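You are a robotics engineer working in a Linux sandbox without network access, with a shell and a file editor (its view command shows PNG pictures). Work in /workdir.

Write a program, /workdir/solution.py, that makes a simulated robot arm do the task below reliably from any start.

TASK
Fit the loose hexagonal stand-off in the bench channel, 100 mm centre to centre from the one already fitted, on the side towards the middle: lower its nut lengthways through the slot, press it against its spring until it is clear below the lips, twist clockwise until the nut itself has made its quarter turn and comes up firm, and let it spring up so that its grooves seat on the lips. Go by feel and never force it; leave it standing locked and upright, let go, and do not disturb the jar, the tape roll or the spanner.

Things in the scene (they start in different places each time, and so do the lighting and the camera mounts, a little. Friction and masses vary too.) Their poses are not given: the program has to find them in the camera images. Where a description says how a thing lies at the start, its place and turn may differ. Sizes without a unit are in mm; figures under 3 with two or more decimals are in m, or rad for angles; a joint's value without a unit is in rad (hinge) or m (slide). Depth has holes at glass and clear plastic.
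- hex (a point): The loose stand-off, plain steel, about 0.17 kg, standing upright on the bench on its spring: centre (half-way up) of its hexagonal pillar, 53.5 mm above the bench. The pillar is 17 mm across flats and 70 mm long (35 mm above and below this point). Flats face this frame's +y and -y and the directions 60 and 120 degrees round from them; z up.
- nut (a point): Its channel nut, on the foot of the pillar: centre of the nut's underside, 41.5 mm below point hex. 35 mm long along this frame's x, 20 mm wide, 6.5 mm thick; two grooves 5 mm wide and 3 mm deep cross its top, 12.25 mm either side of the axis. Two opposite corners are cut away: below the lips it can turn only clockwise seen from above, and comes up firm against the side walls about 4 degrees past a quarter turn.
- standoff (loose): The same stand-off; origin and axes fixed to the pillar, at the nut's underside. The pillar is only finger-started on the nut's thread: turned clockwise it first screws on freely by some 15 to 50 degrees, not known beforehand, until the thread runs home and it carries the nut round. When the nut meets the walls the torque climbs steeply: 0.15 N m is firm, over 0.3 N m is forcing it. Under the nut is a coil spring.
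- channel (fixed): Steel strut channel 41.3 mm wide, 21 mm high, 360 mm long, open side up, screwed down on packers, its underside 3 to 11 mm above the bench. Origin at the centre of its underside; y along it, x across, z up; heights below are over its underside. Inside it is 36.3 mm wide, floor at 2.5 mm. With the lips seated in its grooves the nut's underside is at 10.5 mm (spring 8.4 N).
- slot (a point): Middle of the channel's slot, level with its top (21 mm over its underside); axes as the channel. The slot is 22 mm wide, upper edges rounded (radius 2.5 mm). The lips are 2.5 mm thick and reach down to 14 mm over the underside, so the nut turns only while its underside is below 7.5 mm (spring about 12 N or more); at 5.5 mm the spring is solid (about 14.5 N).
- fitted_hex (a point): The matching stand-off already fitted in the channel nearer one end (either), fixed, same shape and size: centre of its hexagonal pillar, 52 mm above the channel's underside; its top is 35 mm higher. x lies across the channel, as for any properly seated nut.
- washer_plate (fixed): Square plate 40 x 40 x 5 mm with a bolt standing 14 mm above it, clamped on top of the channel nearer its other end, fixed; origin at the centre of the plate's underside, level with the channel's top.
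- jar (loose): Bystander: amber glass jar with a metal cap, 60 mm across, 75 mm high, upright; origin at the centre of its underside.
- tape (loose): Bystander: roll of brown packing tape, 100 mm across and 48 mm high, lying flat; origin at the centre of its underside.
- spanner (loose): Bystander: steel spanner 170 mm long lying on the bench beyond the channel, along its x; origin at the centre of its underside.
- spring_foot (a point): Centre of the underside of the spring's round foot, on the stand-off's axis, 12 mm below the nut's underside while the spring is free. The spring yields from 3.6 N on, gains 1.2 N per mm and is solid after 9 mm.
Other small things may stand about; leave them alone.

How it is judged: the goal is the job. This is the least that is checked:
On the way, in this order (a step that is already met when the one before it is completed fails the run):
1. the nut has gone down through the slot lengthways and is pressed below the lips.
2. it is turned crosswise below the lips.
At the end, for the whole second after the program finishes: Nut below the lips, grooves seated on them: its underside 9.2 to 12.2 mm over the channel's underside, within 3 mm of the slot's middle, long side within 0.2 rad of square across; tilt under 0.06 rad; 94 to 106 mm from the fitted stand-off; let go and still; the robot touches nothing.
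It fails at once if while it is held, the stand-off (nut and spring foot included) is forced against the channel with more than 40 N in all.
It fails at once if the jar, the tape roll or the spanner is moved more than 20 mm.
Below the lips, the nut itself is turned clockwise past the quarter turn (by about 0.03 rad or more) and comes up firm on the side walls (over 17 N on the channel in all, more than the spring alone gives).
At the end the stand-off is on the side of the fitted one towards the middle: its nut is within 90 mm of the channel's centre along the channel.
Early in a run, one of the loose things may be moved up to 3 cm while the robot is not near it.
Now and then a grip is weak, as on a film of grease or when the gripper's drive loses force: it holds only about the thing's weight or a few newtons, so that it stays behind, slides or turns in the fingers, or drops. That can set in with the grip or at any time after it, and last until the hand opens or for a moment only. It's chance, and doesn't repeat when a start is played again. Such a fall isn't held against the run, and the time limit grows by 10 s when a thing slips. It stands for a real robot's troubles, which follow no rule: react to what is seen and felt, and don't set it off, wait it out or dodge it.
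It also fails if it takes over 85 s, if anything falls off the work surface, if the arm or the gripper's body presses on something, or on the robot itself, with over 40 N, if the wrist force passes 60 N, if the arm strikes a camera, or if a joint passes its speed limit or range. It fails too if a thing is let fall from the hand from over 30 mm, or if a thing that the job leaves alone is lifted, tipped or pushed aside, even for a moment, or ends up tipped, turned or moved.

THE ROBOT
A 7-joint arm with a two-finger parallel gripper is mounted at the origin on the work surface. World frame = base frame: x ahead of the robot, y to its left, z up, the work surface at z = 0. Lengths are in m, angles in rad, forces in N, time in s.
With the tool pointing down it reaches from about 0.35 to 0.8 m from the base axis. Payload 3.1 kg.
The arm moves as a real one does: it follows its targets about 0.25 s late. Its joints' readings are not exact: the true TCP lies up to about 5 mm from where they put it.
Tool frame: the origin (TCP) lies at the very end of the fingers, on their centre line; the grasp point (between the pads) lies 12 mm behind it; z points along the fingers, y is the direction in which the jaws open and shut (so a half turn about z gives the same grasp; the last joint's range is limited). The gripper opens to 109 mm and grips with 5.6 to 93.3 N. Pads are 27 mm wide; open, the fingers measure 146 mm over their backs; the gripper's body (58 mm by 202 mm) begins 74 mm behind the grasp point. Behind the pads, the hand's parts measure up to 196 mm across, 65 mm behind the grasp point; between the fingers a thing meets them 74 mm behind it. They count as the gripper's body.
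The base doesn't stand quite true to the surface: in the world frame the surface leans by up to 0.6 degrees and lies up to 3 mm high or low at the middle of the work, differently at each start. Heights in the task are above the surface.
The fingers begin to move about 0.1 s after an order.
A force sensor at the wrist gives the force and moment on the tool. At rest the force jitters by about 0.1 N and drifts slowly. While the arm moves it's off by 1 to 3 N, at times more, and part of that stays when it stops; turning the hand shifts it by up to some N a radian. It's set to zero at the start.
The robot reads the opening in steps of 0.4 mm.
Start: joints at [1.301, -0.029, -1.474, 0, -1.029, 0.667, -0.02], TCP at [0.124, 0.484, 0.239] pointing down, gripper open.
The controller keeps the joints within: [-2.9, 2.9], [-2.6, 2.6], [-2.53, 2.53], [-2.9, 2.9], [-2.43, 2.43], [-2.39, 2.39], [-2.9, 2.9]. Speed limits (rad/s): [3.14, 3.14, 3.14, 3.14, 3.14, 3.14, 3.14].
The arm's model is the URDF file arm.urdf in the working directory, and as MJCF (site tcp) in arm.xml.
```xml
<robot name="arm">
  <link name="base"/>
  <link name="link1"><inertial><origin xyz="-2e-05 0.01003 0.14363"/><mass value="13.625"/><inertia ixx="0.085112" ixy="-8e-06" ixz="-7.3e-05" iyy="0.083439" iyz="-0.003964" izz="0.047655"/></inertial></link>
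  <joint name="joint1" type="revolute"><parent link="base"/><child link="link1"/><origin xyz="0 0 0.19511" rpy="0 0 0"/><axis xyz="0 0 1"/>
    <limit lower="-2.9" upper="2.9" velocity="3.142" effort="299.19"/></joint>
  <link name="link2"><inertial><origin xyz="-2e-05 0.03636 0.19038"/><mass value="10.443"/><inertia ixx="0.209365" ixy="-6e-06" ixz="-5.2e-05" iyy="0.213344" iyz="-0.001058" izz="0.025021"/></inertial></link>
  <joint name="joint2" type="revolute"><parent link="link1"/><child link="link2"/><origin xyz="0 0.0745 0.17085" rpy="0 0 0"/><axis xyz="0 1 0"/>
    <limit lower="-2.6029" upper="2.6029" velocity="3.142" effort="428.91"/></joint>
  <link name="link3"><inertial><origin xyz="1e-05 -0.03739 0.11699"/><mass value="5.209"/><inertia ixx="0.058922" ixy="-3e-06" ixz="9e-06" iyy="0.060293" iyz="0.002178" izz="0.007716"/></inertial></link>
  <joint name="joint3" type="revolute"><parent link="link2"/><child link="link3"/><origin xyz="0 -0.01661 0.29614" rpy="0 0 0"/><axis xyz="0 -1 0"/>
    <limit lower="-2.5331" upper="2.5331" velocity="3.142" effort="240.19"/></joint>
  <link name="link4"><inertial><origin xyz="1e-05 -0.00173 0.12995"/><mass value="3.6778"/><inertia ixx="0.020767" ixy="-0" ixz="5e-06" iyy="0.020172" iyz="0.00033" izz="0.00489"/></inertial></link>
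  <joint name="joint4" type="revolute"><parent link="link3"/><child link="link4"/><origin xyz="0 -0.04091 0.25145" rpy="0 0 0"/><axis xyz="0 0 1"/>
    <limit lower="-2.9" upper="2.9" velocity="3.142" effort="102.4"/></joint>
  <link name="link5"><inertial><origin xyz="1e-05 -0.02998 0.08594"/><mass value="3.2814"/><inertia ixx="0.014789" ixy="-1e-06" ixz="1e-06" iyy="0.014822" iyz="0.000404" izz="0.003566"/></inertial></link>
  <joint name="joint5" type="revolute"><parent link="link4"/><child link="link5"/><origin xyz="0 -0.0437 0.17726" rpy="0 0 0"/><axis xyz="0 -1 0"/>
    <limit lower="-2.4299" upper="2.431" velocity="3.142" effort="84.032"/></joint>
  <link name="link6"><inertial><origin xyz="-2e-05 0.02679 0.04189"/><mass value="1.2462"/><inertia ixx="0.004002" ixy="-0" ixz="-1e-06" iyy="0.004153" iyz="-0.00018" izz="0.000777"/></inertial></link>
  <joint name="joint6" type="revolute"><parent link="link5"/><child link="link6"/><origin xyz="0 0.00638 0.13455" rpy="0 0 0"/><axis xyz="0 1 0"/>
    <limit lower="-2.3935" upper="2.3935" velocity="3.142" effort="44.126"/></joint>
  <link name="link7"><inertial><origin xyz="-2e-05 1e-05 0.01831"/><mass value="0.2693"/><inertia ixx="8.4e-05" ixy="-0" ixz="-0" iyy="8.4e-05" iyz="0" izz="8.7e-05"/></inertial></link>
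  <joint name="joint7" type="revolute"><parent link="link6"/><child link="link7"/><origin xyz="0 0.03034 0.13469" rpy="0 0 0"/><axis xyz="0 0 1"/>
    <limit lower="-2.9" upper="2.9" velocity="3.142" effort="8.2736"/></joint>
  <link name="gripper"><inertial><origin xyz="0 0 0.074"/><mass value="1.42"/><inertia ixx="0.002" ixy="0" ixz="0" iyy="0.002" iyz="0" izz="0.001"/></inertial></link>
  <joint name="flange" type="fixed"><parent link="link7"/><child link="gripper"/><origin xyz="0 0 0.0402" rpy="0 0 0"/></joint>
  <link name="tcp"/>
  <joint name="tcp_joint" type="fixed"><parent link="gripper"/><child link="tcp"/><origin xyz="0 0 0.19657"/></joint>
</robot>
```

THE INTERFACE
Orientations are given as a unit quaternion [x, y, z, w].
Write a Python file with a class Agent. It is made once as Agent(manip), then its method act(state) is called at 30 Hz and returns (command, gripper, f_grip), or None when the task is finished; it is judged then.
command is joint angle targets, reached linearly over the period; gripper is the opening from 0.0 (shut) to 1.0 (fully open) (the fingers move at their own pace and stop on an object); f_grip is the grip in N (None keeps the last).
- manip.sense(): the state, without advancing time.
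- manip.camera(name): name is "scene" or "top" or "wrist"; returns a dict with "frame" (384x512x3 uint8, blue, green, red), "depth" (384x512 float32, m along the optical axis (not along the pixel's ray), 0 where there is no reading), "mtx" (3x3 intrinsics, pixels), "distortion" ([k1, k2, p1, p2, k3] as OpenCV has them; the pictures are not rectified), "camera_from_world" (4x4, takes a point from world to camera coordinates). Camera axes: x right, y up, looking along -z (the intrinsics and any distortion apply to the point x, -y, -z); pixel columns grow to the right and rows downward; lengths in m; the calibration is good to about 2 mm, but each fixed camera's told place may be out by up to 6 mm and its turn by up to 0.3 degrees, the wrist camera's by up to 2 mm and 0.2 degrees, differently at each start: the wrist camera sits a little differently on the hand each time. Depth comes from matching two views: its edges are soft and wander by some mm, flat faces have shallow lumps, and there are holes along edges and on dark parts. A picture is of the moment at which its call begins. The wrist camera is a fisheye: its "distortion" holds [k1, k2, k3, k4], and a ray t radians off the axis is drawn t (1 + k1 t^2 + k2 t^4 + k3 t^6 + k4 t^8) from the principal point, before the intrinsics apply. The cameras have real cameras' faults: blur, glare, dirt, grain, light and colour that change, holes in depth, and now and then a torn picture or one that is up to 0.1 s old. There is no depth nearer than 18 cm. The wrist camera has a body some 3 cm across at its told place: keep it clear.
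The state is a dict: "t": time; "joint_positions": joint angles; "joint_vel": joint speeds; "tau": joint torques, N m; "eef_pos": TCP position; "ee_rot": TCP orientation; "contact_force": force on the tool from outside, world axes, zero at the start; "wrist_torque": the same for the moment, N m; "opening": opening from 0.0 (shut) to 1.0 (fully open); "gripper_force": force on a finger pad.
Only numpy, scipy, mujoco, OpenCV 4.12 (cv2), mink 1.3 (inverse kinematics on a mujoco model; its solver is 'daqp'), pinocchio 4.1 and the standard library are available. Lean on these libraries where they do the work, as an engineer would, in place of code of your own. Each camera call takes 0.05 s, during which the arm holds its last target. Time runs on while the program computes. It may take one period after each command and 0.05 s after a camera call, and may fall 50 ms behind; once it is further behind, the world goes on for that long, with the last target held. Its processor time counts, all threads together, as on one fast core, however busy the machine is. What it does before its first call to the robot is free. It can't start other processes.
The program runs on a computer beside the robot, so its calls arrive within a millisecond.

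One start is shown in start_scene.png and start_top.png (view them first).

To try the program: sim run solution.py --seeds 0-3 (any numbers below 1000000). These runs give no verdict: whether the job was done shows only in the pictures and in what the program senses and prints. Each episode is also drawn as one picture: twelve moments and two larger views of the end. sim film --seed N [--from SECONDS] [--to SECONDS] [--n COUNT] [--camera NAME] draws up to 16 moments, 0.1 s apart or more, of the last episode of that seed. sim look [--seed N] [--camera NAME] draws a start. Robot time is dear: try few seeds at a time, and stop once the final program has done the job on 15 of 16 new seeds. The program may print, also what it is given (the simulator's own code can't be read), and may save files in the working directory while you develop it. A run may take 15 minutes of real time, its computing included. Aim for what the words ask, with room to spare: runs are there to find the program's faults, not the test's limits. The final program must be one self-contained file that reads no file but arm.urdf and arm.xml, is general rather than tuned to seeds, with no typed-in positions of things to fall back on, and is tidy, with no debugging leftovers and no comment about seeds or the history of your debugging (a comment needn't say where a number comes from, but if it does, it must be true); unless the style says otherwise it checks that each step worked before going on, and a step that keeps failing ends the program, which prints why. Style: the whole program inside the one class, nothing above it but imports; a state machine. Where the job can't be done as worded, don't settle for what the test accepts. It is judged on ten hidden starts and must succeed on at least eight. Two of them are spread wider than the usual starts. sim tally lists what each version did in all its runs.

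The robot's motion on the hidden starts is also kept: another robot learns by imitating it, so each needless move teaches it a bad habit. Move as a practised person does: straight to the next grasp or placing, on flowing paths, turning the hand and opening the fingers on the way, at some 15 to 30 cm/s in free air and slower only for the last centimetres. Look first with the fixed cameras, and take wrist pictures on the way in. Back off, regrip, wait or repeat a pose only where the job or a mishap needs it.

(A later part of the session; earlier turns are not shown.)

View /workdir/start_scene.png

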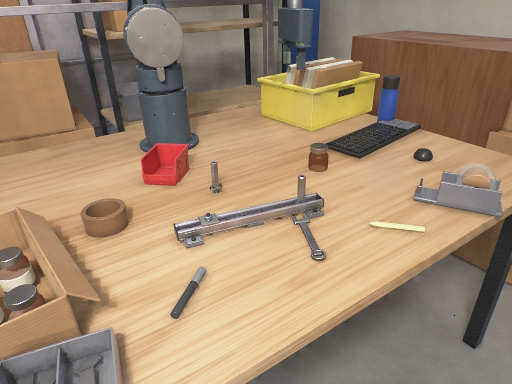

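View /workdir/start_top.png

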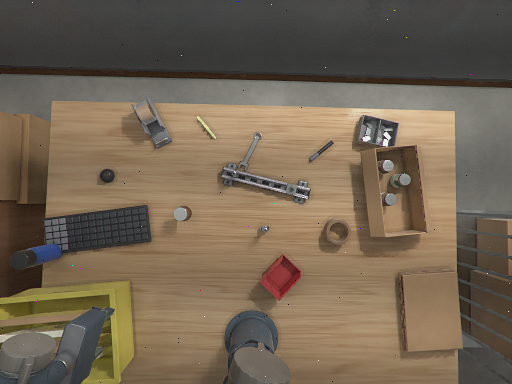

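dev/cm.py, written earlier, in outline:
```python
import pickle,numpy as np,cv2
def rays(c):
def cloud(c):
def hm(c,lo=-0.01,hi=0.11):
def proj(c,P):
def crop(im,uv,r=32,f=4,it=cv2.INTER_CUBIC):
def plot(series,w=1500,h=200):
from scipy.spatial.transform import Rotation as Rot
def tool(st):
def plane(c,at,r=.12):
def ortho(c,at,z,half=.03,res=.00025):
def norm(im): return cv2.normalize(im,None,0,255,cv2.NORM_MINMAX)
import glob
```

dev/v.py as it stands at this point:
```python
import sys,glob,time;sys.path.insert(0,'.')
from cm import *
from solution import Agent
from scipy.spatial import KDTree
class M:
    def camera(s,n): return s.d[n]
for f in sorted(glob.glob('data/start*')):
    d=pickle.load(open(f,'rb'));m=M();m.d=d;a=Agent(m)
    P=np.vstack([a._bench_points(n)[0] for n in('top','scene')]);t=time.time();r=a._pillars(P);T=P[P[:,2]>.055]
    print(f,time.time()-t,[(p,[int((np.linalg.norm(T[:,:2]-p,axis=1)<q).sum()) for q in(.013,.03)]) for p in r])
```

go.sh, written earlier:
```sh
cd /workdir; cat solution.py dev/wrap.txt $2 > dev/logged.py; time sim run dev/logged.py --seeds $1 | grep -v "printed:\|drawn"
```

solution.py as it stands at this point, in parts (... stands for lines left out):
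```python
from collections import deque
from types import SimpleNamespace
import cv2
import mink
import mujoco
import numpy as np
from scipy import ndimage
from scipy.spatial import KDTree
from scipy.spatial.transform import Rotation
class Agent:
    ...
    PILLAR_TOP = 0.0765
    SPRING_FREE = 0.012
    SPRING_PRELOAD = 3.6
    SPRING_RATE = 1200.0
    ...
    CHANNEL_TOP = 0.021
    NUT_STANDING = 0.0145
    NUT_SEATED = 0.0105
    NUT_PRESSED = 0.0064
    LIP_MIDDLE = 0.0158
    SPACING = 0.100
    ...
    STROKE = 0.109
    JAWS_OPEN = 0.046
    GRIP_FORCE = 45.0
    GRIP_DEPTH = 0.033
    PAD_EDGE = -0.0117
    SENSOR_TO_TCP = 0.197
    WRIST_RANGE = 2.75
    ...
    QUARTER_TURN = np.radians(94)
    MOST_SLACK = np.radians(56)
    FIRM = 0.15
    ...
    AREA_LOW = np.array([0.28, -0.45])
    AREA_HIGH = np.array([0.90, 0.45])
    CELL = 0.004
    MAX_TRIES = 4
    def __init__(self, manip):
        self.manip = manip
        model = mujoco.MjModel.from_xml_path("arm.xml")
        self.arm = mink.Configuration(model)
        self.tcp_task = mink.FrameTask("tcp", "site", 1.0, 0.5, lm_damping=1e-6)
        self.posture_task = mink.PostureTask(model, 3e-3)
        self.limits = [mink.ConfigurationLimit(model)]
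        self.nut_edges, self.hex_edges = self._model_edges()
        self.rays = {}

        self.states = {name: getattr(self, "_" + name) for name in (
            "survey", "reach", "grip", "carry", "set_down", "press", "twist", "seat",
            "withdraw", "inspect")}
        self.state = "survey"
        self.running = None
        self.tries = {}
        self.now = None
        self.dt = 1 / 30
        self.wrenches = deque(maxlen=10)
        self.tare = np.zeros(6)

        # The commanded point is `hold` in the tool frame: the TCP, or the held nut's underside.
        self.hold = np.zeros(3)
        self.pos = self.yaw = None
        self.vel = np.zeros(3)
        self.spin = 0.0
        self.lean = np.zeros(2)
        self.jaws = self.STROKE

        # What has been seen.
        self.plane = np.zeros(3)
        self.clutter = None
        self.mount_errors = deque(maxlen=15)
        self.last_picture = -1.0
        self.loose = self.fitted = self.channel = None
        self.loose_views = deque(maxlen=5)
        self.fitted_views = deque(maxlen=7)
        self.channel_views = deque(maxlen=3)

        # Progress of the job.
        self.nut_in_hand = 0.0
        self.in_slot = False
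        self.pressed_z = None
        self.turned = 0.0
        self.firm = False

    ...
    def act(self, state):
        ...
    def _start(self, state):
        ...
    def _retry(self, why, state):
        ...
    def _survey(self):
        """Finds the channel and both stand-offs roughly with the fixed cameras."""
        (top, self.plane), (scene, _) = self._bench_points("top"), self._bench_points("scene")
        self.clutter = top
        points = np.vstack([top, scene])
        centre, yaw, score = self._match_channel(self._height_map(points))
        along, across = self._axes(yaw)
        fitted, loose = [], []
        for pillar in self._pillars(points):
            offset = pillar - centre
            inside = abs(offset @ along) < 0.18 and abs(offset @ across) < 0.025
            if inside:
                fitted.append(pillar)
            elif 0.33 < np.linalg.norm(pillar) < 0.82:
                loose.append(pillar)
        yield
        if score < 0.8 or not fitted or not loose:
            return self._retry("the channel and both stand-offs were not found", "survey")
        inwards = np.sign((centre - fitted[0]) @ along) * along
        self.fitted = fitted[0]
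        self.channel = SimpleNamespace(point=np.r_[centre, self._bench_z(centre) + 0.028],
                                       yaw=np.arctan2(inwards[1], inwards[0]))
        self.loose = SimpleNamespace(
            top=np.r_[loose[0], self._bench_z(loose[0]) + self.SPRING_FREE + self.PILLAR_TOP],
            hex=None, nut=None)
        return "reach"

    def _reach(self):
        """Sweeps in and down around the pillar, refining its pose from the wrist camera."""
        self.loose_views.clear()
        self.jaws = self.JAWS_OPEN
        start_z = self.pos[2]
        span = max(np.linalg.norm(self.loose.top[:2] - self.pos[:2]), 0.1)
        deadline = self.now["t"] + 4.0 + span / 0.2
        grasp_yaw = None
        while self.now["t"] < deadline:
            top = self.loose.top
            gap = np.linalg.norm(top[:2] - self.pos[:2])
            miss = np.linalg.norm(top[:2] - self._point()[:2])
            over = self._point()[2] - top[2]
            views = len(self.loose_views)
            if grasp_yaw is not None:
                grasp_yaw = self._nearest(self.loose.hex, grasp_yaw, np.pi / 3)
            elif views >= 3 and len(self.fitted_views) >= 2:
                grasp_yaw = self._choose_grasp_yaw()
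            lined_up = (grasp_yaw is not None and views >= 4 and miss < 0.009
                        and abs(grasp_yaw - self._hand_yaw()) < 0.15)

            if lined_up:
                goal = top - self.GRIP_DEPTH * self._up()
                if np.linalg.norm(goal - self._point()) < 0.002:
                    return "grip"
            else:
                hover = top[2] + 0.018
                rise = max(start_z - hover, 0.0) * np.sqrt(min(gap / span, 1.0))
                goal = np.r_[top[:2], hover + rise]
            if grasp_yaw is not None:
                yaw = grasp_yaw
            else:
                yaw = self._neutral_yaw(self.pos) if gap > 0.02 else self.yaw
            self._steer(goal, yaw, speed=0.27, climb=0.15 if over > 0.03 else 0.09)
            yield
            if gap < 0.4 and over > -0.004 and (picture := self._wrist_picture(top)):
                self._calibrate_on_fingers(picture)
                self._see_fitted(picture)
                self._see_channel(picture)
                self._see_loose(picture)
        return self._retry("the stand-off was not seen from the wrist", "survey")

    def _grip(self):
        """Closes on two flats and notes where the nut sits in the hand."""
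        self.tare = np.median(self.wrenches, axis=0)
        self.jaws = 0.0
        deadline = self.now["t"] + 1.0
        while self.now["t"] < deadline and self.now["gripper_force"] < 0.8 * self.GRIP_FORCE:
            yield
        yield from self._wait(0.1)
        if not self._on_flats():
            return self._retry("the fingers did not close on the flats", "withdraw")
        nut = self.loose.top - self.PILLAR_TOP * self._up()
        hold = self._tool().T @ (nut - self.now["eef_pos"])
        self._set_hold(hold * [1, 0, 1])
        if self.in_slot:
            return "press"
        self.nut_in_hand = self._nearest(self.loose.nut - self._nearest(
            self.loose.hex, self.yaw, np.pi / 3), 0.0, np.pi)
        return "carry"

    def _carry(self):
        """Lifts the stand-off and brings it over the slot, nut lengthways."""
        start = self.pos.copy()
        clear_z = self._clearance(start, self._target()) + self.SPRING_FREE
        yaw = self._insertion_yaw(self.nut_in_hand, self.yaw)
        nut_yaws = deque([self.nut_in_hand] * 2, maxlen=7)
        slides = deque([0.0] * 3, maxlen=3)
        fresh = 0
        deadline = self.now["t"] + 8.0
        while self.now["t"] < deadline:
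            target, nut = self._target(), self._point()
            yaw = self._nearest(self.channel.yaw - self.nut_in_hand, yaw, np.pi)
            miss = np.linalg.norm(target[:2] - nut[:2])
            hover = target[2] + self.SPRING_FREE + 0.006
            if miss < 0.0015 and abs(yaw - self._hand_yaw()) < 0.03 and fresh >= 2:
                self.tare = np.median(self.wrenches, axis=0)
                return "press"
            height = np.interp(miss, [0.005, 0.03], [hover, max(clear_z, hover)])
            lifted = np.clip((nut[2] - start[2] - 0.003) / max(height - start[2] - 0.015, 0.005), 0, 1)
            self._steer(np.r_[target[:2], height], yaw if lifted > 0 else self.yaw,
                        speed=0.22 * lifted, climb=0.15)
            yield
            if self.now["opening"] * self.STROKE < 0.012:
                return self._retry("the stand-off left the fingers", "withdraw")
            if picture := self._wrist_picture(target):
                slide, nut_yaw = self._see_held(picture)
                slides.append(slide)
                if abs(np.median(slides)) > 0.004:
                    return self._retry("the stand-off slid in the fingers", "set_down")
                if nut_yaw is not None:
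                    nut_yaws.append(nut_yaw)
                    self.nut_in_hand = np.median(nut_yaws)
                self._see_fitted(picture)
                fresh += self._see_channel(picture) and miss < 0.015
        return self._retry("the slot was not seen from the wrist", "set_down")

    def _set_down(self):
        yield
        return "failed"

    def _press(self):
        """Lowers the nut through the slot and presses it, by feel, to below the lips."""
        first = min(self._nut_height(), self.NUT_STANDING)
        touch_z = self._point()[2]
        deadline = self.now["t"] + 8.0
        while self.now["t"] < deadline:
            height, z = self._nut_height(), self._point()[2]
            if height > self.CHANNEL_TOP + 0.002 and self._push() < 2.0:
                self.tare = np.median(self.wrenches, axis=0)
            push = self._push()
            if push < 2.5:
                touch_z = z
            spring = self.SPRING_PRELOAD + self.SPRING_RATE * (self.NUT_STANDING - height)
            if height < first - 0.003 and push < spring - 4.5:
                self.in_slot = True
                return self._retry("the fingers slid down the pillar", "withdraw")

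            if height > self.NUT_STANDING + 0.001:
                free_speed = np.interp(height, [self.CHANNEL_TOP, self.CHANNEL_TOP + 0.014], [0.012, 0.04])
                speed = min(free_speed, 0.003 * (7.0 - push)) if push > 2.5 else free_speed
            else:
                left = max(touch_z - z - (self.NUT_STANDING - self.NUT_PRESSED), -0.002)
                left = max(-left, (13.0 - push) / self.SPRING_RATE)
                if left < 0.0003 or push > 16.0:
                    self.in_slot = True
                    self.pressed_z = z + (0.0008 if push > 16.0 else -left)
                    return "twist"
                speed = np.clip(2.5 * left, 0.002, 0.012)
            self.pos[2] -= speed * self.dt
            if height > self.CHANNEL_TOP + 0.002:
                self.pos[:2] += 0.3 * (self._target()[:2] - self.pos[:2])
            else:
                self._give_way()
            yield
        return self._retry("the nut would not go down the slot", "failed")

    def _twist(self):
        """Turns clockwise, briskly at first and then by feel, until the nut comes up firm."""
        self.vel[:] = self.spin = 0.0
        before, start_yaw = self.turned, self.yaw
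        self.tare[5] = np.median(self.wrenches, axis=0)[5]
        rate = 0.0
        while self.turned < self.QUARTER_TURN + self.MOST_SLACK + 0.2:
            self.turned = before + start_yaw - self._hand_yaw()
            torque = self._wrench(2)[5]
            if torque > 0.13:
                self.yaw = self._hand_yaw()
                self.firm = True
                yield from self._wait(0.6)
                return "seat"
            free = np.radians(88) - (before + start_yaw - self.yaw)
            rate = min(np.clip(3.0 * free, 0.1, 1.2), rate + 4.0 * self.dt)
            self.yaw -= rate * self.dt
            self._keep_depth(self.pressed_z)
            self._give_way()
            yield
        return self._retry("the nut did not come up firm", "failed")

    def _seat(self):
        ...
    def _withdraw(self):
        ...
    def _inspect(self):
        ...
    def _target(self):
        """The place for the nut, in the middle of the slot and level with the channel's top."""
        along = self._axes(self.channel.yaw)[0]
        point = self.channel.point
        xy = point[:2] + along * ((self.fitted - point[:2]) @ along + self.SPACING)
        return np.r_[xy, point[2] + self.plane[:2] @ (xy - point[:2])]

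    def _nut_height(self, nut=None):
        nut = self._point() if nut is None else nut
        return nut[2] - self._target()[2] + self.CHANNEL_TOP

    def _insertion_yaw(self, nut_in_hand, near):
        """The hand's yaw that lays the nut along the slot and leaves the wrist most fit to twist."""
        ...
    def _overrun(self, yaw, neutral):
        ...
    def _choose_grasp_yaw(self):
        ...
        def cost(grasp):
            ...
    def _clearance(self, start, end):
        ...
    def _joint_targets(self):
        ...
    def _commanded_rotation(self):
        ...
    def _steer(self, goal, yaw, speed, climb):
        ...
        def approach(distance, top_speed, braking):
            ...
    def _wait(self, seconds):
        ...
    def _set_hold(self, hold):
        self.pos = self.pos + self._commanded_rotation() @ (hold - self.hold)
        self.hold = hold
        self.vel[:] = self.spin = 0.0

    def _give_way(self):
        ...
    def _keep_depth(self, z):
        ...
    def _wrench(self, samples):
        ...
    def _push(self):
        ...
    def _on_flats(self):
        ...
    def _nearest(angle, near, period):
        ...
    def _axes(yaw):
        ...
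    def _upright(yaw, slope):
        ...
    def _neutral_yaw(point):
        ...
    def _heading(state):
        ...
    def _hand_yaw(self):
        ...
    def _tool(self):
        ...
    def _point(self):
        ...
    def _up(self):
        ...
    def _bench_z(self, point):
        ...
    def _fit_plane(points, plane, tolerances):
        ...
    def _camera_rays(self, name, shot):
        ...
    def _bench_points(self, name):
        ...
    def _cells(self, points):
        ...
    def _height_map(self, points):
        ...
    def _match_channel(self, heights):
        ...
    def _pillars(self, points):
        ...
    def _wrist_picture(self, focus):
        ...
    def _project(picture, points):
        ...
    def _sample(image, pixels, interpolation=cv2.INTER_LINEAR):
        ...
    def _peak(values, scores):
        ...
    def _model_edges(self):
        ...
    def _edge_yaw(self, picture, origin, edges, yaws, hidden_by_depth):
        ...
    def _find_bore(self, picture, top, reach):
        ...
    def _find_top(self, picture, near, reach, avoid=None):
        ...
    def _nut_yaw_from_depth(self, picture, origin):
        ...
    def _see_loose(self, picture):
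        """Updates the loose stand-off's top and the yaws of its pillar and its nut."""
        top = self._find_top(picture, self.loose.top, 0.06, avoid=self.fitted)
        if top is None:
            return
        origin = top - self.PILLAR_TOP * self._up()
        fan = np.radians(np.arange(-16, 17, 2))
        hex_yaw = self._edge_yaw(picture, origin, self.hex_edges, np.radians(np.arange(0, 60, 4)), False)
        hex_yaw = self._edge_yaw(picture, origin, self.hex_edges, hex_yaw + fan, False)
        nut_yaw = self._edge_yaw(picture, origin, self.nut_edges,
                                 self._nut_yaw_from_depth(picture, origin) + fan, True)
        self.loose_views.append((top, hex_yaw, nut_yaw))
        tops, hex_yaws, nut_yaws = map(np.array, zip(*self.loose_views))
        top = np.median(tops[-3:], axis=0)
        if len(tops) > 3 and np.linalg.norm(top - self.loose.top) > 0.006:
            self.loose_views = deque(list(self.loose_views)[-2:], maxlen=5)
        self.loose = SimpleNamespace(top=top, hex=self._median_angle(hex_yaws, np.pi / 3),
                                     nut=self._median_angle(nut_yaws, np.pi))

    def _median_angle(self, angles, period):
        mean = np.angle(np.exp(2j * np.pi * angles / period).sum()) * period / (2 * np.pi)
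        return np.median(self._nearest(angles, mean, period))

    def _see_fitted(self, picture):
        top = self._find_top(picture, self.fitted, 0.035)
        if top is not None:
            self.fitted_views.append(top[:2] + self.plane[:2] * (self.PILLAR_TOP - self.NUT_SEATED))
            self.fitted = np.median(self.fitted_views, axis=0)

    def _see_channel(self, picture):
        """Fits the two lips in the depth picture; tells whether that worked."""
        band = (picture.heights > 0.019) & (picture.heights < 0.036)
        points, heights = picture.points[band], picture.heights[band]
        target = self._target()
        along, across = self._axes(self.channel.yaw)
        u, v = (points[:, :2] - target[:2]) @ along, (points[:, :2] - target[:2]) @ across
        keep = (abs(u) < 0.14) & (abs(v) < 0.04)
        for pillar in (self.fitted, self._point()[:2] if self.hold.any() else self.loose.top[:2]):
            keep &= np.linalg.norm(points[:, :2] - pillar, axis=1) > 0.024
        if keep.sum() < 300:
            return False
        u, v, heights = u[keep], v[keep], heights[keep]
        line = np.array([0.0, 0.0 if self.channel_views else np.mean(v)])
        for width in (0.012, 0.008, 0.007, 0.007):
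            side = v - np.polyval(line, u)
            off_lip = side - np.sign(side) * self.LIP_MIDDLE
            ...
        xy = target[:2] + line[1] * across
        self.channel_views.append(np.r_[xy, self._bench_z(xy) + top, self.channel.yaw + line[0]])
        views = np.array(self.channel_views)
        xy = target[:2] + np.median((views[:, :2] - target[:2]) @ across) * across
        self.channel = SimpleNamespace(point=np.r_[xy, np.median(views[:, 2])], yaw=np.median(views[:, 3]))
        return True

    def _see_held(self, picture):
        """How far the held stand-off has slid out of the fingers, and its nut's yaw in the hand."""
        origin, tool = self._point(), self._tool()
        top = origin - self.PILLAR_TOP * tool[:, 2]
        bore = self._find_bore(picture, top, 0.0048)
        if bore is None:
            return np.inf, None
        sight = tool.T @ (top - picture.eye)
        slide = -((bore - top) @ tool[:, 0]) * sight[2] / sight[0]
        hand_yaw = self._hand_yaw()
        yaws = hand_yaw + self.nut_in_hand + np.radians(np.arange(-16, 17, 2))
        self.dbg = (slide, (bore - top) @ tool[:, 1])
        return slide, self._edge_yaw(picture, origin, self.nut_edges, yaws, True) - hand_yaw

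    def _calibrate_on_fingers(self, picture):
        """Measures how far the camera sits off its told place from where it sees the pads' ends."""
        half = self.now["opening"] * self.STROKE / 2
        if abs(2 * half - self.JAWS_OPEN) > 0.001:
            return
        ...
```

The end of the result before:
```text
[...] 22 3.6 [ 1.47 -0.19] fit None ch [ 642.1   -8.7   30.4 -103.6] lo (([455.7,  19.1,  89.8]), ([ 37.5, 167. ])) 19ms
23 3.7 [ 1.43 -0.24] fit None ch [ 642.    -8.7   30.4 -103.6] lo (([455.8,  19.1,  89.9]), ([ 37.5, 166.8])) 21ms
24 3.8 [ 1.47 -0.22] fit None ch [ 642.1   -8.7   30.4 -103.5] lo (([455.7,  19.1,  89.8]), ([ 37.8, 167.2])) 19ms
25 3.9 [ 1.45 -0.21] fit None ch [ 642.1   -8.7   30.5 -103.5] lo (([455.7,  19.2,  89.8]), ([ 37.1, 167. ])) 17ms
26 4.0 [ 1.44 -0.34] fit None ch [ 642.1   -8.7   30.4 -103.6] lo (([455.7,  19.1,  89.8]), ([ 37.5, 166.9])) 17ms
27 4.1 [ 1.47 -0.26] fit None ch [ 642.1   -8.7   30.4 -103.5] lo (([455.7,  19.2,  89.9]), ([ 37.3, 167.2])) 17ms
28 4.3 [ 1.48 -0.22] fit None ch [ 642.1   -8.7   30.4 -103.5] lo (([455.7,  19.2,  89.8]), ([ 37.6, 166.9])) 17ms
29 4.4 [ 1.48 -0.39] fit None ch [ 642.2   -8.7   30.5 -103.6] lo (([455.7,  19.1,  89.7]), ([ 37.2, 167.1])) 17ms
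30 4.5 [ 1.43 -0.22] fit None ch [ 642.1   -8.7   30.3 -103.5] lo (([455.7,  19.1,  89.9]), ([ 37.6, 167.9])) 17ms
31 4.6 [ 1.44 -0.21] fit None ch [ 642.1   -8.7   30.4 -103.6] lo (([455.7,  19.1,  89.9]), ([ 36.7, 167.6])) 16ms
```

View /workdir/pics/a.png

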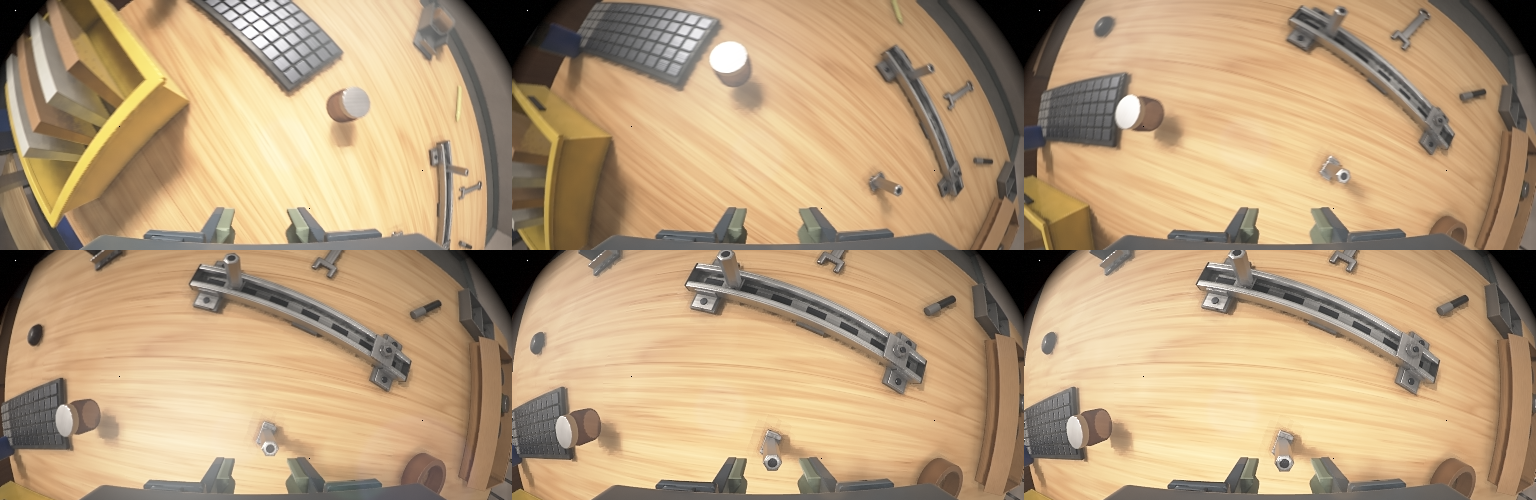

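```bash
cd /workdir; cat > dev/v.py <<'E'
import sys,glob,time;sys.path.insert(0,'.')
from cm import *
from solution import Agent
class M:
    def camera(s,n): return s.d[n]
sets=[loadpics('5312_1056'),pickle.load(open('data/run_5321_978.pkl','rb'))['pics']]
for f in sorted(glob.glob('data/app_*')):
    d=pickle.load(open(f,'rb'));sets.append([(n,'',d['log'][0][0],c) for n,c in d['d'].items()]+[('wrist','',s,c) for s,c in d['pics']])
for P in sets:
  m=M();m.d={n:c for n,_,_,c in P[:2]};a=Agent(m);a.act(P[0][2]);a.act(P[0][2]);print('---',a.fitted)
  if P[0][1]=='':a.JAWS_OPEN=.049
  for i,(n,state,st,c) in enumerate(P[2:]):
        if n!='wrist' or (i>20 and P is sets[0]): continue
        m.d={'wrist':c};a.now=st;a.yaw=a._heading(st)
        p=a._wrist_picture(a.loose.top)
        if not p: continue
        a._calibrate_on_fingers(p);a._see_channel(p)
        k=(p.heights>.045)&(p.heights<.08);Q=p.points[k];Q=Q[np.linalg.norm(Q[:,:2]-a.fitted,axis=1)<.03]
        if len(Q)<20: continue
        Q=Q[np.linalg.norm(Q[:,:2]-np.median(Q[:,:2],0),axis=1)<.016]
        v=np.median(Q[:,:2],0)-p.eye[:2];D=np.linalg.norm(v);v/=D;w=np.array([-v[1],v[0]])
        lat=np.percentile(Q[:,:2]@w,[10,90]);mid=abs(Q[:,:2]@w-lat.mean())<.004
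        sh=w*lat.mean()+v*(np.median(Q[mid,:2]@v)+.0085)
        b=a._find_bore(p,np.r_[sh,a.channel.point[2]+.066],.005)
        t=a._find_top(p,a.fitted,.035)
        f=lambda x:None if x is None else (x*1e3).round(1)
        print(i,len(Q),'D %.2f w %.1f'%(D,np.ptp(lat)*1e3),f(sh),f(b),f(t))
E
python dev/v.py
```

```text
--- [0.676 0.086]
2 71 D 0.51 w 14.2 [670.4  88.3] [675.1  83.4  93.8] None
3 62 D 0.48 w 11.6 [670.9  91.1] None None
4 73 D 0.44 w 12.9 [669.   91.3] [673.9  86.5  93.8] None
5 80 D 0.41 w 12.7 [670.4  90.8] [675.   86.7  93.9] None
6 90 D 0.37 w 13.5 [668.4  91.6] [673.2  86.8  94.3] None
7 96 D 0.34 w 12.6 [668.8  92. ] [673.4  87.6  94.4] None
8 109 D 0.31 w 13.6 [669.5  91.4] [673.5  87.4  94.4] None
9 113 D 0.27 w 13.2 [669.   92.1] [672.9  88.1  94.9] None
10 123 D 0.24 w 13.2 [669.2  92.7] [672.9  88.4  95. ] None
11 125 D 0.22 w 13.5 [670.   92.6] [672.5  88.7  95.4] None
12 137 D 0.19 w 13.3 [668.9  93.6] [671.8  89.3  95.4] None
13 142 D 0.18 w 13.4 [668.7  93.1] [671.2  90.2  95.9] None
14 162 D 0.17 w 13.9 [669.2  92.9] [670.4  91.   95.9] None
15 170 D 0.16 w 14.1 [669.5  93.7] [670.2  92.   96.1] None
16 162 D 0.15 w 13.8 [667.9  93.1] [669.8  92.6  96.1] None
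17 151 D 0.15 w 13.2 [668.1  92.9] [669.4  93.1  96.3] None
18 141 D 0.15 w 12.5 [667.5  93.2] [669.4  93.4  96.3] None
19 129 D 0.15 w 13.1 [667.6  93.1] [669.2  93.4  96.4] None
20 101 D 0.15 w 11.4 [667.5  93.6] [669.2  93.5  96.3] None
--- [0.633 0.089]
1 76 D 0.40 w 10.6 [623.   95.3] [623.6  95.1  92. ] None
2 88 D 0.37 w 12.9 [623.4  95.6] [625.6  95.3  92. ] [625.1  96.6  92.8]
3 97 D 0.33 w 12.7 [623.6  97.6] [625.5  94.9  91.9] None
4 100 D 0.30 w 11.7 [622.1  97.8] [625.4  94.5  91.9] None
5 121 D 0.26 w 13.7 [622.4  97.8] [625.2  95.1  91.9] None
6 114 D 0.23 w 13.1 [621.9  98.2] [624.8  95.   92. ] None
7 130 D 0.19 w 14.1 [622.4  97.9] [624.8  95.   92.1] None
8 133 D 0.16 w 15.2 [622.4  97.8] [624.6  95.4  92.1] None
9 130 D 0.13 w 15.3 [622.2  96.9] [624.5  95.6  92.3] None
10 128 D 0.10 w 15.1 [622.5  97.1] [624.3  95.8  92.4] [624.1  95.9  92.9]
11 101 D 0.08 w 14.5 [623.   97.8] [624.2  96.   92.5] [623.9  96.   93.2]
12 106 D 0.07 w 14.0 [622.1  97.5] [624.1  96.5  92.7] [624.1  96.5  93. ]
13 117 D 0.07 w 14.9 [623.1  97.4] [623.9  97.   93.1] [623.7  96.8  93.7]
14 106 D 0.08 w 15.1 [623.   97.5] [623.6  97.3  93.1] [623.5  97.1  93.6]
15 126 D 0.08 w 14.2 [623.4  98.4] [623.5  97.3  93.3] [623.4  97.2  93.7]
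16 132 D 0.09 w 13.3 [622.7  98. ] [623.5  97.4  93.4] [623.4  97.3  93.7]
17 146 D 0.09 w 14.3 [623.   97.6] [623.4  97.5  93.5] [623.3  97.4  93.9]
18 145 D 0.09 w 13.9 [622.4  97.8] [623.4  97.7  93.5] [623.4  97.5  93.8]
19 152 D 0.09 w 14.3 [622.9  98.3] [623.5  97.6  93.5] [623.5  97.5  93.9]
20 151 D 0.09 w 14.2 [622.5  97.6] [623.6  97.6  93.5] [623.6  97.5  93.8]
21 150 D 0.09 w 13.3 [623.1  97.4] [623.5  97.6  93.5] None
22 112 D 0.09 w 12.8 [623.2  97.1] [623.6  97.5  93.5] None
23 61 D 0.09 w 11.8 [623.1  96.6] [623.7  97.5  93.4] None
28 56 D 0.09 w 13.2 [622.7  97.3] [623.7  98.1  93.4] None
29 115 D 0.09 w 13.5 [622.7  97.9] [623.4  98.2  93.4] None
30 139 D 0.08 w 12.4 [622.9  97.5] [623.2  98.3  93.5] None
31 128 D 0.07 w 14.6 [622.3  97.6] [623.2  98.   93.5] [623.3  97.9  93.8]
32 106 D 0.06 w 15.3 [622.7  97.3] [623.4  97.9  93.6] [623.4  97.7  94. ]
33 100 D 0.06 w 17.1 [623.2  97.3] [623.4  97.7  93.7] [623.5  97.6  94. ]
34 80 D 0.06 w 14.9 [622.4  97. ] [623.5  97.4  93.9] [623.6  97.3  94.2]
35 91 D 0.06 w 14.9 [622.8  97.3] [623.4  97.3  93.9] [623.5  97.2  94.3]
36 75 D 0.06 w 13.1 [621.9  96.1] [623.4  97.3  94. ] [623.5  97.2  94.4]
37 92 D 0.07 w 13.9 [622.1  96.6] [623.4  97.1  94.1] [623.5  97.1  94.3]
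38 102 D 0.07 w 13.7 [622.3  96. ] [623.5  97.   94.1] [623.6  97.   94.4]
39 115 D 0.07 w 13.7 [622.8  96. ] [623.7  97.1  94.1] [623.7  97.   94.3]
40 132 D 0.07 w 13.6 [623.   96.3] [623.7  97.   94. ] [623.8  97.   94.2]
41 155 D 0.07 w 14.2 [623.7  96.9] [623.9  97.1  94. ] [624.   97.1  94.3]
--- [0.6763 0.0864]
4 77 D 0.44 w 13.0 [667.7  91. ] None None
5 105 D 0.32 w 13.3 [668.6  92.4] [673.2  89.2  94.5] None
6 124 D 0.24 w 12.6 [668.   93.5] [672.2  91.   94.6] [670.3  91.5  97. ]
7 141 D 0.19 w 14.4 [669.9  93.9] [670.9  92.6  95.4] [669.5  92.6  97.2]
8 129 D 0.17 w 13.6 [668.5  93.7] [670.   93.7  95.9] [669.3  93.5  96.8]
9 190 D 0.17 w 14.2 [668.4  93.6] [669.4  93.6  96.1] [668.8  93.5  96.8]
10 97 D 0.17 w 13.2 [670.   93.8] [670.5  93.6  96.1] None
11 84 D 0.17 w 14.5 [669.6  93.8] [670.6  93.5  96.1] None
12 78 D 0.17 w 14.5 [670.3  93.4] [670.5  93.4  96.1] None
13 78 D 0.16 w 13.5 [667.7  93.7] [669.9  93.7  96.1] None
14 71 D 0.16 w 12.8 [667.6  93.8] [669.8  93.8  96.3] None
15 82 D 0.14 w 11.9 [668.7  93.7] [670.1  95.   96.4] None
16 122 D 0.09 w 13.2 [669.5  93. ] [670.4  94.7  96.5] None
17 74 D 0.04 w 13.3 [668.6  93.1] [669.8  93.4  97.1] None
18 60 D 0.03 w 14.5 [667.5  94.1] [669.4  92.9  97.5] None
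19 59 D 0.03 w 16.3 [670.1  92.7] [669.3  92.9  97.7] [669.2  92.7  98.5]
20 62 D 0.03 w 17.2 [669.8  93.2] [669.2  92.9  97.7] [669.2  92.7  98.7]
--- [ 0.6077 -0.0474]
6 100 D 0.31 w 12.2 [599.8 -40.2] [601.  -41.4  93.2] None
7 123 D 0.24 w 12.7 [599.9 -39.1] [600.4 -40.8  93.9] [600.2 -40.2  94.5]
8 125 D 0.22 w 13.3 [599.6 -39.7] [600.2 -40.2  94.6] [600.2 -40.3  94.4]
9 126 D 0.21 w 13.1 [599.8 -39.5] [600.1 -40.1  94.7] [600.2 -40.2  94.6]
10 130 D 0.21 w 11.7 [601.1 -40. ] [600.7 -40.3  94.8] [600.8 -40.6  94.4]
11 136 D 0.21 w 9.3 [602.7 -39.6] None None
12 130 D 0.21 w 8.9 [603.1 -39.7] None None
13 118 D 0.21 w 8.2 [603.5 -39.8] None None
14 209 D 0.16 w 13.0 [600.7 -39.8] [601.2 -40.1  94.9] None
15 199 D 0.16 w 12.2 [600.9 -39.2] [601.2 -39.9  95. ] None
16 216 D 0.16 w 13.7 [600.9 -39.5] [601.6 -40.   95. ] [601.6 -40.3  94.7]
17 185 D 0.16 w 12.6 [600.9 -40.1] None None
--- [0.6855 0.1741]
4 96 D 0.37 w 13.8 [678.9 183.3] [683.  179.7  94.2] None
5 112 D 0.25 w 13.8 [678.7 184.2] [682.8 180.6  94.7] None
6 117 D 0.18 w 13.8 [678.9 185.8] [681.8 182.8  95.2] None
7 139 D 0.17 w 14.7 [679.4 185.3] [680.5 184.2  96.3] None
8 134 D 0.17 w 14.1 [679.3 184.4] [679.1 185.7  97.1] [678.7 185.   98.1]
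9 162 D 0.17 w 14.1 [678.1 184.4] None None
10 73 D 0.17 w 12.7 [678.1 183.8] None None
11 44 D 0.17 w 9.4 [676.9 184. ] None None
12 47 D 0.17 w 9.9 [677.  184.6] None None
13 170 D 0.20 w 12.9 [679.1 185. ] [680.  185.9  97.3] None
14 153 D 0.20 w 13.1 [679.3 184.7] [679.7 185.4  97.8] None
15 156 D 0.18 w 13.7 [679.6 185.1] [679.1 186.7  97.9] None
16 138 D 0.11 w 14.3 [679.2 184.1] [678.8 187.1  97.9] None
17 109 D 0.06 w 12.4 [680.3 184.5] [679.4 185.7  98.1] None
18 56 D 0.04 w 10.2 [678.7 184.9] [679.6 184.7  98.3] None
19 73 D 0.03 w 17.0 [679.1 184.7] [679.7 184.5  98.6] [679.7 184.4  98.7]
20 76 D 0.03 w 16.0 [678.6 184.7] [679.6 184.4  98.6] [679.6 184.3  98.8]
--- [0.6303 0.0894]
5 120 D 0.23 w 14.0 [621.   96.9] [622.7  95.8  92.2] None
6 111 D 0.12 w 15.0 [622.6  97.3] [623.8  96.4  92.4] [623.5  96.5  93.1]
7 96 D 0.07 w 14.6 [622.7  97.7] [623.7  96.9  92.6] [623.5  96.8  93.3]
8 94 D 0.08 w 15.7 [622.8  97.7] [623.2  97.4  93.1] [623.2  97.3  93.5]
9 99 D 0.08 w 15.1 [623.1  96.8] [623.   97.5  93.3] [622.9  97.4  93.8]
10 126 D 0.08 w 14.0 [623.2  96.9] [623.   97.3  93.4] [622.9  97.3  93.5]
11 140 D 0.08 w 12.5 [623.3  97.6] [623.5  97.4  93.4] None
12 113 D 0.08 w 11.2 [623.2  98. ] [623.6  97.4  93.2] None
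13 101 D 0.08 w 11.7 [623.6  98.1] [623.7  97.5  93.2] None
14 194 D 0.12 w 13.2 [622.8  97.3] [623.7  97.7  93.2] [623.6  97.3  93.7]
15 189 D 0.12 w 12.5 [622.8  97.2] [623.6  97.5  93.4] [623.5  97.4  93.6]
16 201 D 0.10 w 13.8 [622.9  96.7] [623.3  97.8  93.5] [623.3  97.6  93.8]
17 138 D 0.06 w 15.5 [623.2  97.5] [623.2  97.8  93.6] [623.2  97.7  93.7]
18 80 D 0.03 w 16.9 [624.   96.6] [623.5  97.2  93.6] [623.5  97.1  94.1]
19 83 D 0.03 w 16.0 [623.8  97.3] [623.7  96.9  93.8] [623.8  96.8  94.3]
20 67 D 0.03 w 12.6 [622.1  96.7] [623.8  97.   94. ] [623.8  96.9  94.2]
21 81 D 0.03 w 16.1 [623.2  97.3] [623.9  96.9  94. ] [623.9  96.8  94.3]
```

```bash
cd /workdir; cat > dev/ed.py <<'E'
import re
class Ed:
    def __init__(s): s.s=open('/workdir/solution.py').read()
    def rep(s,a,b):
        assert s.s.count(a)==1,(s.s.count(a),a);s.s=s.s.replace(a,b)
    def meth(s,name,new):
        m=re.search(r'(    @staticmethod\n)?    def %s\(.*?\n(?=\n    (def |@|# ---)|\Z)'%name,s.s,re.S);assert m,name
        s.s=s.s[:m.start()]+new.strip('\n')+'\n'+s.s[m.end():]
    def save(s): open('/workdir/solution.py','w').write(s.s)
E
cat > dev/e1.py <<'E'
from ed import *
e=Ed()
e.meth('_see_fitted','''
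    def _see_fitted(self, picture):
        """Locates the fitted pillar by its shaft, which shows even when its top is out of view."""
        shaft = picture.points[(picture.heights > 0.045) & (picture.heights < 0.08)][:, :2]
        shaft = shaft[np.linalg.norm(shaft - self.fitted, axis=1) < 0.03]
        if len(shaft) < 60:
            return
        middle = np.median(shaft, axis=0)
        shaft = shaft[np.linalg.norm(shaft - middle, axis=1) < 0.016]
        if len(shaft) < 60:
            return
        away, side = self._axes(np.arctan2(*(middle - picture.eye[:2])[::-1]))
        left, right = np.percentile(shaft @ side, [10, 90])
        front = shaft[abs(shaft @ side - (left + right) / 2) < 0.004]
        if right - left > 0.011 and len(front):
            self.fitted_views.append(side * (left + right) / 2 + away * (np.median(front @ away) + 0.0085))
            self.fitted = np.median(self.fitted_views, axis=0)
''')
e.rep('self.fitted_views = deque(maxlen=7)','self.fitted_views = deque(maxlen=21)')
e.rep('elif views >= 3 and len(self.fitted_views) >= 2:','elif views >= 3:')
e.meth('_find_bore','''
    def _find_bore(self, picture, centres):
        """Where among `centres` the dark bore in a pillar's top lies, or None."""
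        angles = np.linspace(0, 2 * np.pi, 20, endpoint=False)
        ring = np.c_[np.cos(angles), np.sin(angles), np.zeros(20)]
        inner, outer = (np.log(10 + self._sample(picture.colour, self._project(
            picture, centres[:, None] + radius * ring)[0]).mean(axis=-1)) for radius in (0.0039, 0.0061))
        scores = (np.sign(outer - inner) * np.sqrt(abs(outer - inner))).mean(axis=1)
        self.dbg = scores.max()
        if scores.max() < 0.33:
            return None
        return np.average(centres, axis=0, weights=np.maximum(scores - 0.88 * scores.max(), 0))

    @staticmethod
    def _grid(*axes):
        return np.stack(np.meshgrid(*axes), -1).reshape(-1, len(axes))
''')
e.meth('_find_top','''
    def _find_top(self, picture):
        """Centre of the top of the loose pillar, looked for around its last place; or None."""
        tall = picture.heights > 0.081
        points, heights = picture.points[tall], picture.heights[tall]
        keep = ((np.linalg.norm(points[:, :2] - self.loose.top[:2], axis=1) < 0.06)
                & (np.linalg.norm(points[:, :2] - self.fitted, axis=1) > 0.022))
        if keep.sum() < 25:
            return None
        keep &= np.linalg.norm(points[:, :2] - np.median(points[keep, :2], axis=0), axis=1) < 0.014
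        if keep.sum() < 25:
            return None
        keep &= abs(heights - np.percentile(heights[keep], 75, method="nearest")) < 0.003
        guess = np.r_[points[keep, :2].mean(axis=0), np.median(points[keep, 2])]
        steps = np.linspace(-0.0044, 0.0044, 23)
        top = self._find_bore(picture, guess + self._grid(steps, steps, [0.0]))
        return top if top is not None and np.linalg.norm(top - guess) < 0.0038 else None
''')
e.rep('self._find_top(picture, self.loose.top, 0.06, avoid=self.fitted)','self._find_top(picture)')
e.meth('_see_held','''
    def _see_held(self, picture):
        """How far the held stand-off has slid out of the fingers and its nut's yaw there; or None."""
        tool, hand_yaw = self._tool(), self._hand_yaw()
        top = self._point() - self.PILLAR_TOP * tool[:, 2]
        shifts = self._grid([0.0], np.linspace(-0.0012, 0.0012, 7), np.linspace(-0.008, 0.032, 61))
        bore = self._find_bore(picture, top + shifts @ tool.T)
        if bore is None:
            return None
        yaws = hand_yaw + self.nut_in_hand + np.radians(np.arange(-16, 17, 2))
        nut_yaw = self._edge_yaw(picture, bore + self.PILLAR_TOP * tool[:, 2], self.nut_edges, yaws, True)
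        self.dbg = (self.dbg, (bore - top) @ tool, nut_yaw - hand_yaw)
        return (bore - top) @ tool[:, 2], nut_yaw - hand_yaw
''')
e.rep('''        self._set_hold(hold * [1, 0, 1])
        if self.in_slot:
            return "press"
''','''        self._set_hold(hold * [1, 0, 1])
        self.in_slot = abs(self._off_target(nut)[1]) < 0.006 and abs(self._off_target(nut)[0]) < 0.1
        if self.in_slot:
            return "press"
''')
e.meth('_carry','''
    def _carry(self):
        """Lifts the stand-off and brings it over the slot, nut lengthways."""
        start = self._point()
        clear_z = self._clearance(start, self._target()) + self.SPRING_FREE
        yaw = self._insertion_yaw(self.nut_in_hand, self.yaw)
        nut_yaws = deque([self.nut_in_hand] * 2, maxlen=7)
        slides = deque([0.0] * 3, maxlen=3)
        fresh = 0
        deadline = self.now["t"] + 6.0
        while self.now["t"] < deadline:
            target, nut = self._target(), self._point()
            yaw = self._nearest(self.channel.yaw - self.nut_in_hand, yaw, np.pi)
            miss = np.linalg.norm(target[:2] - nut[:2])
            hover = target[2] + self.SPRING_FREE + 0.006
            if (miss < 0.0015 and abs(yaw - self._hand_yaw()) < 0.03 and abs(nut[2] - hover) < 0.012
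                    and fresh >= 2 and len(self.fitted_views) >= 3):
                self.tare = np.median(self.wrenches, axis=0)
                return "press"
            height = np.interp(miss, [0.005, 0.03], [hover, max(clear_z, hover)])
            lifted = np.clip((nut[2] - start[2] - 0.003) / max(height - start[2] - 0.015, 0.005), 0, 1)
            self._steer(np.r_[target[:2], height], yaw if lifted > 0 else self.yaw,
                        speed=0.22 * lifted, climb=0.15)
            yield
            if self.now["opening"] * self.STROKE < 0.012:
                return self._retry("the stand-off left the fingers", "withdraw")
            if not (picture := self._wrist_picture(target)):
                continue
            self._see_fitted(picture)
            fresh += self._see_channel(picture) and miss < 0.015
            if held := self._see_held(picture):
                slides.append(held[0])
                nut_yaws.append(held[1])
                self.nut_in_hand = np.median(nut_yaws)
            if np.median(slides) > 0.005:
                self._set_hold(self.hold + [0.0, 0.0, slides[-1]])
                slides.extend([0.0] * 3)
                if self._bare_below(self._point()):
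                    return self._retry("the stand-off slid in the fingers", "set_down")
        return self._retry("the slot was not seen from the wrist", "carry")
''')
e.meth('_set_down','''
    def _set_down(self):
        """Stands a slipping stand-off on the bench straight below, to grip it afresh."""
        goal = self._point()
        goal[2] = self._bench_z(goal) + self.SPRING_FREE
        deadline = self.now["t"] + 2.5
        while self.now["t"] < deadline and self._point()[2] > goal[2] + 0.001 and self._push() < 5.0:
            self._steer(goal, self.yaw, speed=0.1, climb=0.1)
            yield
        self.pos[2] = self._point()[2]
        return "withdraw"
''')
e.rep('''    def _nut_height(''','''    def _off_target(self, nut):
        """How far a point lies from the target, along the channel and across it."""
        return np.array(self._axes(self.channel.yaw)) @ (nut - self._target())[:2]

    def _bare_below(self, point):
        near = np.linalg.norm(self.clutter[:, :2] - point[:2], axis=1) < 0.04
        return np.sum(self.clutter[near, 2] > 0.012) < 5

    def _nut_height(''')
e.rep('''        inwards = np.sign(''','''        self.clutter = top[np.linalg.norm(top[:, :2] - loose[0], axis=1) > 0.03]
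        inwards = np.sign(''')
e.rep("        self.clutter = top\n","")
e.rep('''        self.hold = hold
        self.vel[:] = self.spin = 0.0
''','''        self.hold = hold
''')
e.rep('''        self.tare = np.median(self.wrenches, axis=0)
        self.jaws = 0.0
''','''        self.tare = np.median(self.wrenches, axis=0)
        self.vel[:] = self.spin = 0.0
        self.jaws = 0.0
''')
e.rep('''        first = min(self._nut_height(), self.NUT_STANDING)
''','''        self.vel[:] = self.spin = 0.0
        first = min(self._nut_height(), self.NUT_STANDING)
''')
e.rep('''        self.vel[:] = self.spin = 0.0
        before, start_yaw''','''        before, start_yaw''')
e.rep('''            if torque > 0.13:''','''            if self._wrench(3)[2] < 7.0 or not self._on_flats():
                self.yaw = self._hand_yaw()
                return self._retry("the pillar slipped in the fingers", "withdraw")
            if torque > self.FIRM:''')
e.rep("                yield from self._wait(0.6)\n","                yield from self._wait(0.3)\n")
e.save()
E
cd dev; python e1.py; cd ..; bash dev/go.sh 2-9
```

```text
seed 2: ran (20.76 s, 0.19 s of it while the program computed)
  peaks (forces smoothed over 0.04 s; joint_speed as a share of its limit): {'wrist_N': 12.68, 'joint_speed': 0.56}
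    Seated: nut 10.7 mm over the underside, 99.4 mm from the fitted one.
    5312_1056  survey@0.0 reach@0.3 grip@4.1 carry@4.5 press@6.7 twist@8.7 seat@17.2 withdraw@18.2 inspect@19.1 done@19.3 | pics 46 | Mz 0.212 lat 3.0 Fz 14.7 turned 121 nih -50
seed 3: ran (20.07 s, 0.12 s of it while the program computed)
  peaks (forces smoothed over 0.04 s; joint_speed as a share of its limit): {'wrist_N': 12.68, 'joint_speed': 0.43}
    Seated: nut 10.1 mm over the underside, 99.4 mm from the fitted one.
    5342_938  survey@0.0 reach@0.3 grip@4.3 carry@4.7 press@6.9 twist@9.0 seat@16.6 withdraw@17.6 inspect@18.5 done@18.7 | pics 47 | Mz 0.164 lat 3.1 Fz 15.4 turned 116 nih 11
seed 4: ran (19.87 s, 0.13 s of it while the program computed)
  peaks (forces smoothed over 0.04 s; joint_speed as a share of its limit): {'wrist_N': 13.52, 'joint_speed': 0.38}
    Seated: nut 10.7 mm over the underside, 100.6 mm from the fitted one.
    5302_862  survey@0.0 reach@0.3 grip@4.6 carry@5.0 press@7.2 twist@9.2 seat@16.4 withdraw@17.4 inspect@18.2 done@18.5 | pics 48 | Mz 0.200 lat 3.7 Fz 15.8 turned 113 nih 79
seed 5: ran (19.42 s, 0.22 s of it while the program computed)
  peaks (forces smoothed over 0.04 s; joint_speed as a share of its limit): {'wrist_N': 12.25, 'joint_speed': 0.43}
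    Seated: nut 10.9 mm over the underside, 98.5 mm from the fitted one.
    5321_985  survey@0.0 reach@0.3 grip@4.6 carry@5.0 press@7.4 twist@9.4 seat@15.9 withdraw@16.9 inspect@17.7 done@18.0 | pics 48 | Mz 0.155 lat 2.6 Fz 15.3 turned 109 nih -42
seed 6: ran (23.49 s, 0.19 s of it while the program computed)
  peaks (forces smoothed over 0.04 s; joint_speed as a share of its limit): {'wrist_N': 20.99, 'joint_speed': 0.48}
    9.2 s: the fingers slid down the pillar; trying again.
    Seated: nut 10.3 mm over the underside, 98.4 mm from the fitted one.
    5678_809  survey@0.0 reach@0.3 grip@4.8 carry@5.2 press@7.7 withdraw@9.2 reach@10.1 grip@11.6 press@12.0 twist@13.3 seat@19.9 withdraw@21.0 inspect@21.8 done@22.1 | pics 58 | Mz 0.177 lat 3.2 Fz 21.7 turned 110 nih 78
seed 7: ran (20.02 s, 0.22 s of it while the program computed)
  peaks (forces smoothed over 0.04 s; joint_speed as a share of its limit): {'wrist_N': 12.29, 'joint_speed': 0.38}
    Seated: nut 10.4 mm over the underside, 100.6 mm from the fitted one.
    5131_779  survey@0.0 reach@0.3 grip@4.9 carry@5.3 press@7.9 twist@10.0 seat@16.5 withdraw@17.5 inspect@18.3 done@18.6 | pics 50 | Mz 0.155 lat 3.4 Fz 15.9 turned 109 nih 78
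seed 8: ran (22.62 s, 0.12 s of it while the program computed)
  peaks (forces smoothed over 0.04 s; joint_speed as a share of its limit): {'wrist_N': 13.24, 'joint_speed': 0.38}
    Seated: nut 10.8 mm over the underside, 100.8 mm from the fitted one.
    5581_1066  survey@0.0 reach@0.3 grip@4.7 carry@5.1 press@7.5 twist@9.4 seat@19.2 withdraw@20.1 inspect@21.0 done@21.3 | pics 48 | Mz 0.196 lat 3.5 Fz 15.4 turned 128 nih 63
seed 9: ran (22.49 s, 0.14 s of it while the program computed)
  peaks (forces smoothed over 0.04 s; joint_speed as a share of its limit): {'wrist_N': 12.07, 'joint_speed': 0.49}
    Seated: nut 10.6 mm over the underside, 100.4 mm from the fitted one.
    5406_1008  survey@0.0 reach@0.3 grip@4.7 carry@5.1 press@7.4 twist@9.5 seat@18.9 withdraw@20.0 inspect@20.9 done@21.1 | pics 49 | Mz 0.215 lat 3.3 Fz 15.2 turned 126 nih 5
8 run

real	1m16.715s
user	0m0.024s
sys	0m0.005s
```

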